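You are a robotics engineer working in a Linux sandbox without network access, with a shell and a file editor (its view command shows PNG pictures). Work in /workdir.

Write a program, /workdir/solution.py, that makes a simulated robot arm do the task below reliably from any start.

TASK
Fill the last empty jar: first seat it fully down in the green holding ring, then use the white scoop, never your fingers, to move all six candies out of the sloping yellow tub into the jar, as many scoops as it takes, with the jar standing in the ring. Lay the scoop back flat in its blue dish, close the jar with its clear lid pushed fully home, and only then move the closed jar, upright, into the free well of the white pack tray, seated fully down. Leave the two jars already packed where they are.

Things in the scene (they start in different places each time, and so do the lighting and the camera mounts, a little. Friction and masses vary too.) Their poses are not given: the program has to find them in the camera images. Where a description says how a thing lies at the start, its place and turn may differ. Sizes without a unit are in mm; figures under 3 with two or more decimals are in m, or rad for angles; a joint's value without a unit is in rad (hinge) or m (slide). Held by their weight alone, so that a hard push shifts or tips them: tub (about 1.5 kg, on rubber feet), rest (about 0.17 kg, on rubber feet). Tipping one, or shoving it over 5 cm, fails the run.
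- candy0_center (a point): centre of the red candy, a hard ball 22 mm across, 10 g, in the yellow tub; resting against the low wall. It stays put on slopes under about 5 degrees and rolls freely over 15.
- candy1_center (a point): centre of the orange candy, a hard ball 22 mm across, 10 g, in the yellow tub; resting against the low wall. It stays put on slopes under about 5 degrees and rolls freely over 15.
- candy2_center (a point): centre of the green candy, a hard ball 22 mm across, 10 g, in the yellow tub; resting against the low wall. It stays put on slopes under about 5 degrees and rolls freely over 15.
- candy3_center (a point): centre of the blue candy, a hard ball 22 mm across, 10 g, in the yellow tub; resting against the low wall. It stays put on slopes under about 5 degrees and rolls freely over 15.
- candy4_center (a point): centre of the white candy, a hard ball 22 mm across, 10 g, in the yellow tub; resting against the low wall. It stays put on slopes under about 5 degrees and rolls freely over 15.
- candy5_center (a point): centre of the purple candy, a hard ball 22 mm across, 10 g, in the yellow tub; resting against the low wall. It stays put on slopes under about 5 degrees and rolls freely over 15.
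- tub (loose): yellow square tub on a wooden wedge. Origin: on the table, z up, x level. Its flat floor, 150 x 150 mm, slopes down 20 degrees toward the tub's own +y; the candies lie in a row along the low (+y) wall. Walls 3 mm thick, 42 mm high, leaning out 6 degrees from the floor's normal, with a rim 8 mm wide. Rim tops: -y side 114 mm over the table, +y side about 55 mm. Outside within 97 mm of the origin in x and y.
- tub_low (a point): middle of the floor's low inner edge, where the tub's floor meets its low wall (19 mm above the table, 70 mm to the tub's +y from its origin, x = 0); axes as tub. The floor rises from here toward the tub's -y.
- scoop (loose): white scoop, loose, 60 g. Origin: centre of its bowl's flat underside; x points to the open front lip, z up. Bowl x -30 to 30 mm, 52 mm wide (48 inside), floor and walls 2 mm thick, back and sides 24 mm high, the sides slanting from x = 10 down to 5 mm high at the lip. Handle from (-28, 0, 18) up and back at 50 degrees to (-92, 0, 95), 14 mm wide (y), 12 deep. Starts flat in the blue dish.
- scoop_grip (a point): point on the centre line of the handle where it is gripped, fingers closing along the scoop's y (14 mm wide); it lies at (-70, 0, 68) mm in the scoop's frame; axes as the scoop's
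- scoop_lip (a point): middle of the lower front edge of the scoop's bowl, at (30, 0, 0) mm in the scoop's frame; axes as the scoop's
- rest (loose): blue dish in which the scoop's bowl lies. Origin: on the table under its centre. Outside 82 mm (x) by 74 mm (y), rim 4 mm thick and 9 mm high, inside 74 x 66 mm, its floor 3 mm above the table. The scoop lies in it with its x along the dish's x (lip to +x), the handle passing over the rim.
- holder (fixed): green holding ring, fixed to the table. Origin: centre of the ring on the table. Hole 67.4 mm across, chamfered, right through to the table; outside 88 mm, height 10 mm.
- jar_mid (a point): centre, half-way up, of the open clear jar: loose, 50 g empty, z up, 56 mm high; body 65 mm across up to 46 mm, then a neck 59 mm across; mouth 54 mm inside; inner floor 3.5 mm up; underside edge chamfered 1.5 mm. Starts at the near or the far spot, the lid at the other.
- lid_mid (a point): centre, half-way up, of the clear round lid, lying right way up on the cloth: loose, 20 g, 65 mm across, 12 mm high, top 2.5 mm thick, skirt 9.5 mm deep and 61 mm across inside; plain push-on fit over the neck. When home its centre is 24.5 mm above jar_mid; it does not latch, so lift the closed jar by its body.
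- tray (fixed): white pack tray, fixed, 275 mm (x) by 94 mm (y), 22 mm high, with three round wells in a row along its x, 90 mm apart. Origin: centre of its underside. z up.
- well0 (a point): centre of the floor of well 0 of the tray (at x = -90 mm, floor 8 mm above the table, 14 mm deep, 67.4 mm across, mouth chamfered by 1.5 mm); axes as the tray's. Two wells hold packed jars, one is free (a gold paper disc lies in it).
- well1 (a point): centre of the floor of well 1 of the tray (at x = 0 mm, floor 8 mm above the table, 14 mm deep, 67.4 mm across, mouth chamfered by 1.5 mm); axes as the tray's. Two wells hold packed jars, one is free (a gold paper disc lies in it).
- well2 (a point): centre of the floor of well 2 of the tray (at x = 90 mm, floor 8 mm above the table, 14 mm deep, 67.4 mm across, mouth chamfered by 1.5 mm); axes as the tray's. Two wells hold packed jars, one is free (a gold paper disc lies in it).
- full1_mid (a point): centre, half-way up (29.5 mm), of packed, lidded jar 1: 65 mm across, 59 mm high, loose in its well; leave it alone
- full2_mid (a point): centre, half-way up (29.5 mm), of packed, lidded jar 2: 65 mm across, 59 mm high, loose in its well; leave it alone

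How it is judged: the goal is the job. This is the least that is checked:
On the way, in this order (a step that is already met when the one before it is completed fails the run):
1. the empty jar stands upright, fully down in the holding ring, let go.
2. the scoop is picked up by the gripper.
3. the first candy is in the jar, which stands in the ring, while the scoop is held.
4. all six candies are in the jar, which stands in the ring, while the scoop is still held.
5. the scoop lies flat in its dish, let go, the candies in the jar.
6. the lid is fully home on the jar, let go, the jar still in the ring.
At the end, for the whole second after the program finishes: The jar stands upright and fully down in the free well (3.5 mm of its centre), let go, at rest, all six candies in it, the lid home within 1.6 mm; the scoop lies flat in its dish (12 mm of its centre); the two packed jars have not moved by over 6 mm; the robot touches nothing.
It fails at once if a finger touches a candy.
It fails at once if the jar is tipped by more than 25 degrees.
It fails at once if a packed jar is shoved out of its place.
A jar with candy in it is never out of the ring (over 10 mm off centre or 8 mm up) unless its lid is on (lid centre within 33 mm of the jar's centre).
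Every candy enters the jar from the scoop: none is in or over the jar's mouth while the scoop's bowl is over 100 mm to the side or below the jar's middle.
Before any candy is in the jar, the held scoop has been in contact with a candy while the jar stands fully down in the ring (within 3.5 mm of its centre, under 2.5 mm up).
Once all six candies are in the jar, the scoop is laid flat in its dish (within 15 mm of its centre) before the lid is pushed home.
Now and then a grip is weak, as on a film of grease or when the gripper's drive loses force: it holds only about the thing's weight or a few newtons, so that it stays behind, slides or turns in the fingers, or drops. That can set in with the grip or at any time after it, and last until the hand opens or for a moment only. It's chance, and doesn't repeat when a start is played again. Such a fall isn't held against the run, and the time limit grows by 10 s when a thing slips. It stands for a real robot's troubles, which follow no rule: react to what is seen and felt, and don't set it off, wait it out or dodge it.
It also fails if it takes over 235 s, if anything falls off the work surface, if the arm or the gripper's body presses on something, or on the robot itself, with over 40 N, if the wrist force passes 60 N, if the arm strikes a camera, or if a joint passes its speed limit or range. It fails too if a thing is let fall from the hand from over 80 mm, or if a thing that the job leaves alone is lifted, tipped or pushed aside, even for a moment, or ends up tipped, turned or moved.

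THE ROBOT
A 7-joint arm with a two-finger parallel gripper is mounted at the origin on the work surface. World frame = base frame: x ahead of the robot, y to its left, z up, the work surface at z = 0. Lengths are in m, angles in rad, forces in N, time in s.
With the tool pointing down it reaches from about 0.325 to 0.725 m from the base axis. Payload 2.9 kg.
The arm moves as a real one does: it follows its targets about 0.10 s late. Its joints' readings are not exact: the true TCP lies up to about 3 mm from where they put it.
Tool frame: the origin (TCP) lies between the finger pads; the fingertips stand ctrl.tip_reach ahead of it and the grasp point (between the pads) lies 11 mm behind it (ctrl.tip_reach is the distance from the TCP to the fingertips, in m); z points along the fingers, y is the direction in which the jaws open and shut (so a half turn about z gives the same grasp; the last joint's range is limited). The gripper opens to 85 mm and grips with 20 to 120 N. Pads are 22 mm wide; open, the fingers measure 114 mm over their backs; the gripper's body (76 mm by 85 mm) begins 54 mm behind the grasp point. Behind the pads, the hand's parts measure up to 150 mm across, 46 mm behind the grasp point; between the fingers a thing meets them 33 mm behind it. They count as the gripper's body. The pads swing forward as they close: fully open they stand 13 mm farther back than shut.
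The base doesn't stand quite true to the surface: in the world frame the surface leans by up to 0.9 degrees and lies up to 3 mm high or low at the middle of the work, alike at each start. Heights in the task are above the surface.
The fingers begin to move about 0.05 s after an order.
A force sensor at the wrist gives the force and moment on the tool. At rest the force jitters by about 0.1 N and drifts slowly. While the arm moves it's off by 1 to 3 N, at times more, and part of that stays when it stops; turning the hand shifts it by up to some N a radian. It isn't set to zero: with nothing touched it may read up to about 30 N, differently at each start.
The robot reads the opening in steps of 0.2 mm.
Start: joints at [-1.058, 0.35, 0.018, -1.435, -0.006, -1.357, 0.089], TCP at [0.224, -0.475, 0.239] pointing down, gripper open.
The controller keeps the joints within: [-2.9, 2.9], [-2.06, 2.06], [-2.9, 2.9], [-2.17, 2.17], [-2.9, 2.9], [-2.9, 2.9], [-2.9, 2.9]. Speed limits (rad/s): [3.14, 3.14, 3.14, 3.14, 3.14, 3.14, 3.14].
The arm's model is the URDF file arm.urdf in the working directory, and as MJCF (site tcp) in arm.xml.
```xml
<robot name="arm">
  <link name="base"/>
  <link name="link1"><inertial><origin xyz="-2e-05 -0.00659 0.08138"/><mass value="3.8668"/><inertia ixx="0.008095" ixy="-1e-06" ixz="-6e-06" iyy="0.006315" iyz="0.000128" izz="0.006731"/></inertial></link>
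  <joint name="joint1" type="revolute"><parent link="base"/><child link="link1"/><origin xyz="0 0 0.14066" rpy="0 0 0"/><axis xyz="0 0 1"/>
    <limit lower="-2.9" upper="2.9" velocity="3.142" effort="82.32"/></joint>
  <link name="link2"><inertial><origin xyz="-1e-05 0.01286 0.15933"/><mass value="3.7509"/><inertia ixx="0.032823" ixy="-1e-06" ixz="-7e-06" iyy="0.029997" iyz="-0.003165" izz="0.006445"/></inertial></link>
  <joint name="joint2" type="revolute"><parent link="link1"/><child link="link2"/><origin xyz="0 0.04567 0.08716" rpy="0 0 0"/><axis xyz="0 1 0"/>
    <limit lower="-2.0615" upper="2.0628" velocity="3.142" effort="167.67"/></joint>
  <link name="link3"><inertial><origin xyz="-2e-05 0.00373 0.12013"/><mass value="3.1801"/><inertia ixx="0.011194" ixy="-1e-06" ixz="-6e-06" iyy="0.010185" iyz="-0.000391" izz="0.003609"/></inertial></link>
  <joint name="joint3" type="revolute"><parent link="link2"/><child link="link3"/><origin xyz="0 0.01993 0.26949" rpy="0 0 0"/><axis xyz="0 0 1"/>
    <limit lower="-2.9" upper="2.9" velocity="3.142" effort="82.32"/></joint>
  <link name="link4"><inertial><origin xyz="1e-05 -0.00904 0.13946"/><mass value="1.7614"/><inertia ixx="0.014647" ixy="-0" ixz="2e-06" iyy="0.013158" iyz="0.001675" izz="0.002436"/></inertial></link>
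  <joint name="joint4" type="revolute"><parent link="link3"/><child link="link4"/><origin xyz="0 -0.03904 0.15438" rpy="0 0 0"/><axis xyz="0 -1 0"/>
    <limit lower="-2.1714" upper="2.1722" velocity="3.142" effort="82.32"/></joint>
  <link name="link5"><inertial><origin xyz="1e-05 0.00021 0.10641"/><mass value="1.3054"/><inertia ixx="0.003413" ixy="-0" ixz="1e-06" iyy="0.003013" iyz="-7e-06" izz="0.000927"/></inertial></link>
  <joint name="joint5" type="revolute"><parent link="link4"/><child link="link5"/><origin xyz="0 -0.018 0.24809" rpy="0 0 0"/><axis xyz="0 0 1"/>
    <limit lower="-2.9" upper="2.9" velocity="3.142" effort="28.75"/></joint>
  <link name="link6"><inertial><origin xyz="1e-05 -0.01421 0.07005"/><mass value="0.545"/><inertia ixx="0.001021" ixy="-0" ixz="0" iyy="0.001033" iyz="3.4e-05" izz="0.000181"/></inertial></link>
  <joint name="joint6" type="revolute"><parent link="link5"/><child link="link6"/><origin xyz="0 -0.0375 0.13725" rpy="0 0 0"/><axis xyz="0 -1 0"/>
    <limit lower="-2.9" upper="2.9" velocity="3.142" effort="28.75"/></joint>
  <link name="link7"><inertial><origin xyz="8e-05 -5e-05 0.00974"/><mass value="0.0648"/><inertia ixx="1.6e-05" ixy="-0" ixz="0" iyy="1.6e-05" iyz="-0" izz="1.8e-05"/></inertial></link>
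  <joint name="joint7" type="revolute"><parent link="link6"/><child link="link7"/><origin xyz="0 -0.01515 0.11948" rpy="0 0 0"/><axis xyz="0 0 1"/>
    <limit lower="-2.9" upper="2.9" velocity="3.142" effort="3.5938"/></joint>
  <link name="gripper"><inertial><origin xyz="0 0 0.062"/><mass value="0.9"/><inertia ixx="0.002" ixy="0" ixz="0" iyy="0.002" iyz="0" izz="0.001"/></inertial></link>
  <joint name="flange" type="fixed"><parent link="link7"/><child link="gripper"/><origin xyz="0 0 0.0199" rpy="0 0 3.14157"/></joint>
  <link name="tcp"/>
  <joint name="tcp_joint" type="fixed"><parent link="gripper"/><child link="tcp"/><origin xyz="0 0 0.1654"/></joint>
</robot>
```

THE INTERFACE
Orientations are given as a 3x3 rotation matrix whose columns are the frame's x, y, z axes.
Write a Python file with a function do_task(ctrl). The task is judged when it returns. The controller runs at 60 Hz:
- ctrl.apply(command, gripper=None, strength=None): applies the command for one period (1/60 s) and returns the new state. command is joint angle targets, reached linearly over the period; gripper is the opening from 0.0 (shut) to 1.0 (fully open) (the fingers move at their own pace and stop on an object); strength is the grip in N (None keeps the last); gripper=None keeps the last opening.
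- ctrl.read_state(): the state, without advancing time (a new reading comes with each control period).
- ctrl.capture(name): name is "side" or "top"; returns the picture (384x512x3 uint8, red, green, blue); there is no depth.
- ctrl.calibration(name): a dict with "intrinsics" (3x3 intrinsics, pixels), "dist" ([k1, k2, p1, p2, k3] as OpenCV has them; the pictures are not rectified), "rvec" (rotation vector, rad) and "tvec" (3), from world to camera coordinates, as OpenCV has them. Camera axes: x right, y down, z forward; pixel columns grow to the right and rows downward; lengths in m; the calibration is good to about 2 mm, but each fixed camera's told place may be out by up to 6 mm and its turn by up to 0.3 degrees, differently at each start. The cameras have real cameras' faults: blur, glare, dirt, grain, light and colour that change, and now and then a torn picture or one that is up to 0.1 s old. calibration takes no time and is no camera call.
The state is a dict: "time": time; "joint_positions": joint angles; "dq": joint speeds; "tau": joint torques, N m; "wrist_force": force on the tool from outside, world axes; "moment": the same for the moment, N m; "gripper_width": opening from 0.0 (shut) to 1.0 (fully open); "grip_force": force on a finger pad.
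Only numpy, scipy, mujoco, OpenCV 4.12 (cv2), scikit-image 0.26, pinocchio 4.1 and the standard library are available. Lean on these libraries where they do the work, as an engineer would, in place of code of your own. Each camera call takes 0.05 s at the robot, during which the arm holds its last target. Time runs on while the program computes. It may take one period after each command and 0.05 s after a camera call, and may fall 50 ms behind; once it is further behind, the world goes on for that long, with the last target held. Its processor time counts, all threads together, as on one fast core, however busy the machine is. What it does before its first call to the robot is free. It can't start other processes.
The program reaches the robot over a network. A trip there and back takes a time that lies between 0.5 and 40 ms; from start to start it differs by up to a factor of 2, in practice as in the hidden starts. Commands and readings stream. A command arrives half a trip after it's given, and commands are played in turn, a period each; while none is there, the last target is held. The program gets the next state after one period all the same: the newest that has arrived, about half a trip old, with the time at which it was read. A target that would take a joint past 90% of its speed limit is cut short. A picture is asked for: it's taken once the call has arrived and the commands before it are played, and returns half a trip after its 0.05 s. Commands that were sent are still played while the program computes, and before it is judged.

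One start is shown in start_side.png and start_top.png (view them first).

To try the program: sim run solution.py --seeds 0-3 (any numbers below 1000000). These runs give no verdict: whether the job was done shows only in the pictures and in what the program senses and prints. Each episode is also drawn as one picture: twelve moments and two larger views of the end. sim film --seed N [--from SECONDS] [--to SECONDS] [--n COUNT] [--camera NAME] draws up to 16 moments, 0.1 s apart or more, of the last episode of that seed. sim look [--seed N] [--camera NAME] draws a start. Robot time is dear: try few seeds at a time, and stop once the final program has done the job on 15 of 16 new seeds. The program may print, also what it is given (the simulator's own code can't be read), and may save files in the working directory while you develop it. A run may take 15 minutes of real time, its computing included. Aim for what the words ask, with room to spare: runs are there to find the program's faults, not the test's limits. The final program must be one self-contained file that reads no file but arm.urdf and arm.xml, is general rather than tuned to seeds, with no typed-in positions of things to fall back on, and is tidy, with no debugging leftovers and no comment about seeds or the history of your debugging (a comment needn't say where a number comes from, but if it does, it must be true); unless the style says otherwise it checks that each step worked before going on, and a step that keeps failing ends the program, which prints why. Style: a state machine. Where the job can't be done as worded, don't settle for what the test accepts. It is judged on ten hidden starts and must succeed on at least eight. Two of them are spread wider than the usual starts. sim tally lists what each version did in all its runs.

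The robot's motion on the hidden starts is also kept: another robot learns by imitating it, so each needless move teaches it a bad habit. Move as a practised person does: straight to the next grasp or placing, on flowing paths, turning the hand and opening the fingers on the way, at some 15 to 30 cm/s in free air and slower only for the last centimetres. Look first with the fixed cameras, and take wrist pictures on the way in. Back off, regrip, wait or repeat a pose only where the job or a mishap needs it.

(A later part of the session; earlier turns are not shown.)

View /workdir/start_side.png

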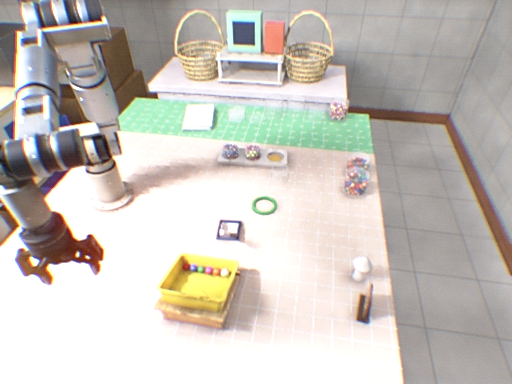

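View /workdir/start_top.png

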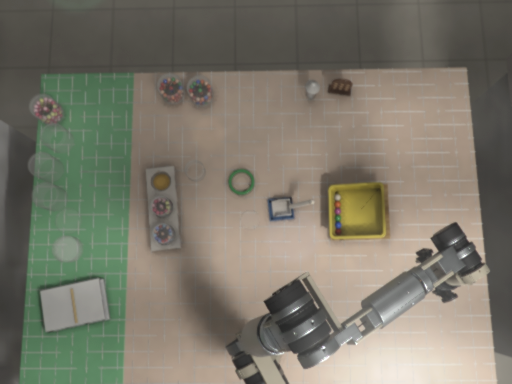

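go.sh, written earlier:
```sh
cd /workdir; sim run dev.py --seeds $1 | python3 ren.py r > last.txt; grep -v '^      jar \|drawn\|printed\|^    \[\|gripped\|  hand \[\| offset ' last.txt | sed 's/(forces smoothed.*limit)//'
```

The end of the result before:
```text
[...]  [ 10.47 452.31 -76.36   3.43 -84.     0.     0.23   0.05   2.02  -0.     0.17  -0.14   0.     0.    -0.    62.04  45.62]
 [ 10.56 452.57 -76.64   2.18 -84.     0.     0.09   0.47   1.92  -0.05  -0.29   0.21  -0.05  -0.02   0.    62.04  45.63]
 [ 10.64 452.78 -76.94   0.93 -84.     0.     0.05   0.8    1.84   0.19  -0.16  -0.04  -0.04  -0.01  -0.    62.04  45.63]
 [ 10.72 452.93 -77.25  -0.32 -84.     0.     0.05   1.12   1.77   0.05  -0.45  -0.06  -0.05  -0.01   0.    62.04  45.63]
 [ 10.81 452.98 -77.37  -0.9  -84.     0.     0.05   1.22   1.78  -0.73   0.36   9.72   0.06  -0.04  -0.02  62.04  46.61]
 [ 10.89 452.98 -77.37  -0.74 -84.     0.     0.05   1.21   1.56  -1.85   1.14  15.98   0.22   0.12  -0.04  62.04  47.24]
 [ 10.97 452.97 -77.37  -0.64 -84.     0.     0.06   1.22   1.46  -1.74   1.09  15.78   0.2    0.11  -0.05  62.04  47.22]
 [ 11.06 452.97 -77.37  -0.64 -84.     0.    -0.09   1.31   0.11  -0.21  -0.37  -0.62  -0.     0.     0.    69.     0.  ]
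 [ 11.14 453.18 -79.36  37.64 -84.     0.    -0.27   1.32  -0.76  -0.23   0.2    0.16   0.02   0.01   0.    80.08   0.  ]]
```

```bash
cd /workdir && sed -i 's/candies {/candies {/; s/grasp \\\[-72/grasp \\[-72\\|candies {\\|s  survey/' go.sh && sh go.sh 100-107
```

```text
seed 100: ran (64.56 s, 0.89 s of it while the program computed)
  peaks : {'wrist_N': 11.15, 'joint_speed': 0.32}
      0.5 s  take_jar
      5.3 s  seat_jar
       slip 5.3 (0.06298559718969554, 44.64946358464658, 0.00055) 0.06282734192037472 35.61487729428336
             the grip is slipping
      5.4 s  regain_jar
      5.9 s  take_jar
      6.6 s  seat_jar
       left 5.17 xy [-0.02  1.24] side [-6.44 23.99] [-1.94  0.32  7.52  0.24  0.45  0.04]
       left 7.4 xy [ 3.83 -0.41] side [24.49  4.9 ] [-1.1   0.25 10.65  0.09 -0.06  0.01]
       left -0.08 xy [ 0.74 -1.22] side [-26.33  -3.54] [ 0.65  0.55 10.77  0.06  0.15 -0.01]
     13.1 s  take_scoop
       lane 46 stop -4.9 floor -0.9 [ 0.15 -2.18  3.67 -0.58  0.01  0.05]
       lane -2 stop -4.3 floor 0.6 [-0.68 -1.99  2.69 -0.5   0.14 -0.02]
       lane -46 stop -3.8 floor 0.3 [-1.06 -1.85  1.38 -0.5   0.15 -0.02]
       stray [0.33 0.3 ] 0.11388144
     40.7 s  lay_scoop
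       laid [-0.13 -0.31  0.39]
     43.8 s  take_lid
     46.3 s  close_jar
       left 1.03 xy [0.02 0.21] side [18.35  0.21] [-0.69  0.5   6.15  0.1   0.02 -0.  ]
     49.5 s  take_full_jar
     50.7 s  pack_jar
       left 13.91 xy [-0.    0.14] side [-30.94 -11.49] [-1.72 -1.3   7.55 -0.36  0.59  0.02]
       left 0.33 xy [1.88 1.29] side [  9.33 -13.68] [-0.11  0.09 11.5  -0.14 -0.08 -0.  ]
    Done: the jar is filled, closed and packed.
    AUDIT
       top -0.14867116699894545
seed 101: ran (61.24 s, 1.12 s of it while the program computed)
  peaks : {'wrist_N': 12.57, 'joint_speed': 0.33}
      0.5 s  take_jar
      5.0 s  seat_jar
       left 5.77 xy [ 0.35 -1.24] side [ -2.98 -38.18] [-2.17  1.49  6.35  0.08  0.47 -0.07]
       left 0.73 xy [ 0.12 -0.47] side [-27.34  -3.36] [ 0.61  0.56 11.07  0.1   0.17 -0.01]
      9.8 s  take_scoop
       lane 43 stop -3.5 floor -0.6 [ 0.46 -1.81  0.38 -0.51 -0.05 -0.  ]
       lane -7 stop -3.3 floor 0.2 [ 0.83 -2.37 -0.42 -0.49 -0.3   0.03]
       lane -46 stop -3.3 floor 0.2 [ 0.12 -1.89  0.19 -0.54 -0.07 -0.03]
       stray [ 0.2  -0.58] 0.0
     34.5 s  lay_scoop
       laid [0.21 0.84 0.25]
     37.9 s  take_lid
     40.4 s  close_jar
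       left 0.98 xy [-0.08 -0.03] side [30.46  1.31] [-0.82  0.5   5.92  0.12 -0.02 -0.01]
     44.1 s  take_full_jar
     45.3 s  pack_jar
       left 14.38 xy [ 2.15 -3.66] side [  4.51 -29.38] [-0.08  0.23  7.03 -0.16 -0.02 -0.02]
       left 11.7 xy [ 2.36 -0.49] side [-18.15 -33.27] [ 0.71  0.57 10.3  -0.22  0.03  0.01]
       left 0.45 xy [3.53 1.08] side [ 9.26 12.36] [-2.3  -1.08 10.13 -0.1   0.38  0.01]
    Done: the jar is filled, closed and packed.
    AUDIT
       top -0.12120553942519818
seed 102: ran (61.85 s, 1.03 s of it while the program computed)
  peaks : {'wrist_N': 12.21, 'joint_speed': 0.34}
      0.5 s  take_jar
      5.3 s  seat_jar
       left 0.58 xy [-0.15 -1.02] side [27.53 -7.14] [-0.83  0.89  7.79  0.14 -0.04  0.01]
      9.1 s  take_scoop
       lane -46 stop -0.2 floor -1.0 [-0.25 -1.99  1.04 -0.52 -0.   -0.04]
       lane 3 stop -0.6 floor -0.1 [ 0.02 -1.85  0.51 -0.42 -0.03 -0.04]
       lane 46 stop -0.8 floor -0.2 [-0.01 -2.02  0.6  -0.54 -0.06 -0.04]
       stray [ 0.2  -0.58] 0.0
     34.5 s  lay_scoop
       laid [-0.32  0.79  1.18]
     37.8 s  take_lid
     40.2 s  close_jar
       left 0.97 xy [ 1.76 -0.44] side [-22.51  -4.83] [-0.46  0.9  11.06  0.12  0.33 -0.01]
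     43.8 s  take_full_jar
     44.9 s  pack_jar
       left 11.7 xy [2.06 0.76] side [37.37  1.67] [-2.03 -1.45  6.5  -0.29  0.17 -0.04]
       left 11.7 xy [ 1.33 -1.08] side [ 14.61 -27.82] [-0.42 -0.35  9.26 -0.33 -0.06 -0.01]
       left 0.48 xy [-0.06  1.27] side [15.65 14.16] [-1.41 -0.76  7.14 -0.06  0.18 -0.01]
    Done: the jar is filled, closed and packed.
    AUDIT
       top -0.15740925235029068
seed 103: ran (58.21 s, 1.19 s of it while the program computed)
  peaks : {'wrist_N': 11.4, 'joint_speed': 0.43}
      0.6 s  take_jar
      5.1 s  seat_jar
       left 0.73 xy [ 0.99 -0.07] side [ 6.96 -6.64] [-1.56  0.83  7.82  0.09  0.26 -0.01]
      8.5 s  take_scoop
       lane 46 stop 4.6 floor -1.8 [ 0.48 -1.65  0.73 -0.41 -0.19  0.05]
       lane -2 stop 4.9 floor 0.1 [ 0.4  -2.03  1.61 -0.68 -0.16 -0.01]
       lane -46 stop 4.6 floor -0.1 [ 0.36 -1.79  0.9  -0.46 -0.13 -0.02]
       stray [ 0.2  -0.58] 0.0
     35.2 s  lay_scoop
       laid [-0.27  0.06  1.72]
     38.1 s  take_lid
     40.5 s  close_jar
       left 1.13 xy [ 0.81 -0.46] side [-14.66  -3.95] [-0.76  0.82 10.42  0.13  0.29 -0.  ]
     44.1 s  take_full_jar
     45.2 s  pack_jar
       left 0.5 xy [ 0.8  -0.11] side [ -9.63 -26.67] [ 3.63  3.05  9.67  0.38 -0.66  0.  ]
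    Done: the jar is filled, closed and packed.
    AUDIT
       top -0.15618586162109704
seed 104: ran (63.68 s, 1.19 s of it while the program computed)
  peaks : {'wrist_N': 10.35, 'joint_speed': 0.59}
      0.5 s  take_jar
      5.0 s  seat_jar
       left 8.25 xy [-1.31  0.05] side [-37.12   0.66] [-0.71  0.6   8.2   0.13  0.46 -0.02]
       left 0.67 xy [ 0.66 -0.56] side [ 3.03 -5.16] [-0.26  0.6  10.09  0.07  0.02 -0.01]
      9.6 s  take_scoop
       lane 46 stop 0.7 floor -1.3 [-0.78 -1.73  2.03 -0.43  0.17  0.05]
       lane -1 stop 1.8 floor 0.4 [-1.21 -1.55  2.24 -0.5   0.31 -0.04]
       lane -46 stop 2.0 floor 0.1 [-1.14 -1.47  2.3  -0.4   0.33 -0.04]
       stray [0.28 0.27] 0.0224476
     37.0 s  lay_scoop
       laid [0.15 0.22 0.76]
     40.4 s  take_lid
     43.4 s  close_jar
       left 1.03 xy [ 0.05 -0.47] side [14.   -0.78] [-1.6   0.58  7.39  0.11  0.2  -0.  ]
     46.4 s  take_full_jar
     47.6 s  pack_jar
       left 14.27 xy [ 1.87 -1.55] side [-16.46 -25.58] [-0.91 -0.59  6.24 -0.28  0.29 -0.02]
       left 14.01 xy [ 2.76 -1.16] side [-13.98 -25.64] [-0.21 -0.04  8.87 -0.24  0.17 -0.  ]
       left 0.58 xy [3.83 0.51] side [19.26  6.95] [-0.96 -0.08  7.33  0.04  0.06 -0.  ]
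    Done: the jar is filled, closed and packed.
    AUDIT
       top -0.1399399669849699
seed 105: ran (60.58 s, 1.18 s of it while the program computed)
  peaks : {'wrist_N': 13.35, 'joint_speed': 0.41}
      0.5 s  take_jar
      5.1 s  seat_jar
       left 5.35 xy [0.3  0.83] side [-3.84 24.28] [-0.6   0.87  8.54  0.39  0.16 -0.  ]
       left 0.68 xy [ 0.17 -0.15] side [21.44 -7.33] [-1.25  0.9  12.95  0.09 -0.02 -0.01]
     10.4 s  take_scoop
       lane 46 stop -1.2 floor -1.3 [-0.04 -1.79  0.38 -0.53 -0.01 -0.01]
       lane -46 stop -1.2 floor -0.1 [ 0.1  -1.81  0.48 -0.42  0.01 -0.02]
       lane 10 stop -1.4 floor -0.1 [-0.12 -1.94  0.05 -0.44  0.04 -0.03]
       stray [ 0.2  -0.58] 0.0
     35.4 s  lay_scoop
       laid [-0.62 -0.55  1.23]
     38.4 s  take_lid
     41.0 s  close_jar
       left 1.26 xy [ 0.23 -0.07] side [10.64 -6.06] [-1.88  1.32 10.84  0.2   0.24 -0.  ]
     44.9 s  take_full_jar
     46.1 s  pack_jar
       left 11.89 xy [ 0.35 -1.12] side [18.76 -4.88] [-2.33 -1.48  7.37 -0.35  0.34 -0.06]
       left 0.52 xy [-1.59 -1.43] side [ 1.29 18.49] [-0.67 -0.76  8.59  0.    0.13  0.01]
    Done: the jar is filled, closed and packed.
    AUDIT
       top -0.14470265336223587
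seed 106: ran (60.68 s, 2.16 s of it while the program computed)
  peaks : {'wrist_N': 14.41, 'joint_speed': 0.39}
      0.5 s  take_jar
      6.1 s  seat_jar
       left 5.88 xy [-0.81  0.43] side [-23.14  17.46] [-1.24  0.31  6.38  0.18  0.41 -0.  ]
       left 0.84 xy [-0.29 -0.91] side [-23.8   -3.25] [ 0.41  0.49  9.75  0.08  0.14 -0.02]
     10.5 s  take_scoop
       lane 46 stop 0.4 floor -0.6 [ 0.55 -1.89  0.57 -0.51 -0.09  0.05]
       lane -3 stop 0.7 floor 0.1 [ 0.23 -1.94  1.18 -0.5  -0.03 -0.  ]
       lane -46 stop 0.7 floor 0.1 [ 0.02 -1.81  1.75 -0.56  0.03 -0.02]
       stray [0.24 0.26] 0.14092448
     38.4 s  lay_scoop
       laid [ 0.15 -0.57  0.39]
     41.5 s  take_lid
     44.1 s  close_jar
       left 0.89 xy [-0.01 -0.13] side [16.89 -5.79] [-0.55  0.48  6.46  0.07 -0.   -0.01]
     47.5 s  take_full_jar
     48.7 s  pack_jar
       left 0.59 xy [0.67 0.55] side [0.74 8.16] [-2.12 -1.23 14.86 -0.13  0.42 -0.01]
    Done: the jar is filled, closed and packed.
    AUDIT
       top -0.11529169562049524
seed 107: ran (60.5 s, 1.09 s of it while the program computed)
  peaks : {'wrist_N': 14.08, 'joint_speed': 0.39}
      0.5 s  take_jar
      5.2 s  seat_jar
       left 0.72 xy [-0.41 -0.09] side [20.05  3.67] [-2.07 -0.06 11.65  0.07  0.19  0.  ]
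      8.7 s  take_scoop
       lane 40 stop -3.6 floor -0.5 [ 0.57 -1.86  0.36 -0.58 -0.19 -0.03]
       lane -10 stop -3.2 floor 0.8 [ 1.67 -1.3   0.5  -0.37 -0.39  0.  ]
       lane -46 stop -2.9 floor 0.4 [ 0.45 -1.7   0.64 -0.39 -0.11 -0.02]
       stray [0.24 0.32] 0.0936821
     35.7 s  lay_scoop
       laid [ 0.15 -0.33 -0.12]
     38.7 s  take_lid
     41.6 s  close_jar
       left 0.93 xy [ 0.56 -0.05] side [-5.45 -4.55] [-2.04  0.42  8.2   0.05  0.43  0.  ]
     44.5 s  take_full_jar
     45.6 s  pack_jar
       left 14.17 xy [-0.04 -0.76] side [-15.1  -29.37] [ 0.39  1.41 14.36 -0.13  0.13 -0.01]
       left 11.65 xy [1.18 0.92] side [-25.73 -24.36] [ 0.98  0.54 10.66 -0.15  0.07 -0.  ]
       left 0.51 xy [3.   2.52] side [ 5.54 16.3 ] [-2.14 -0.16 13.02  0.18  0.37  0.  ]
    Done: the jar is filled, closed and packed.
    AUDIT
       top -0.14110103979630972
8 run
```

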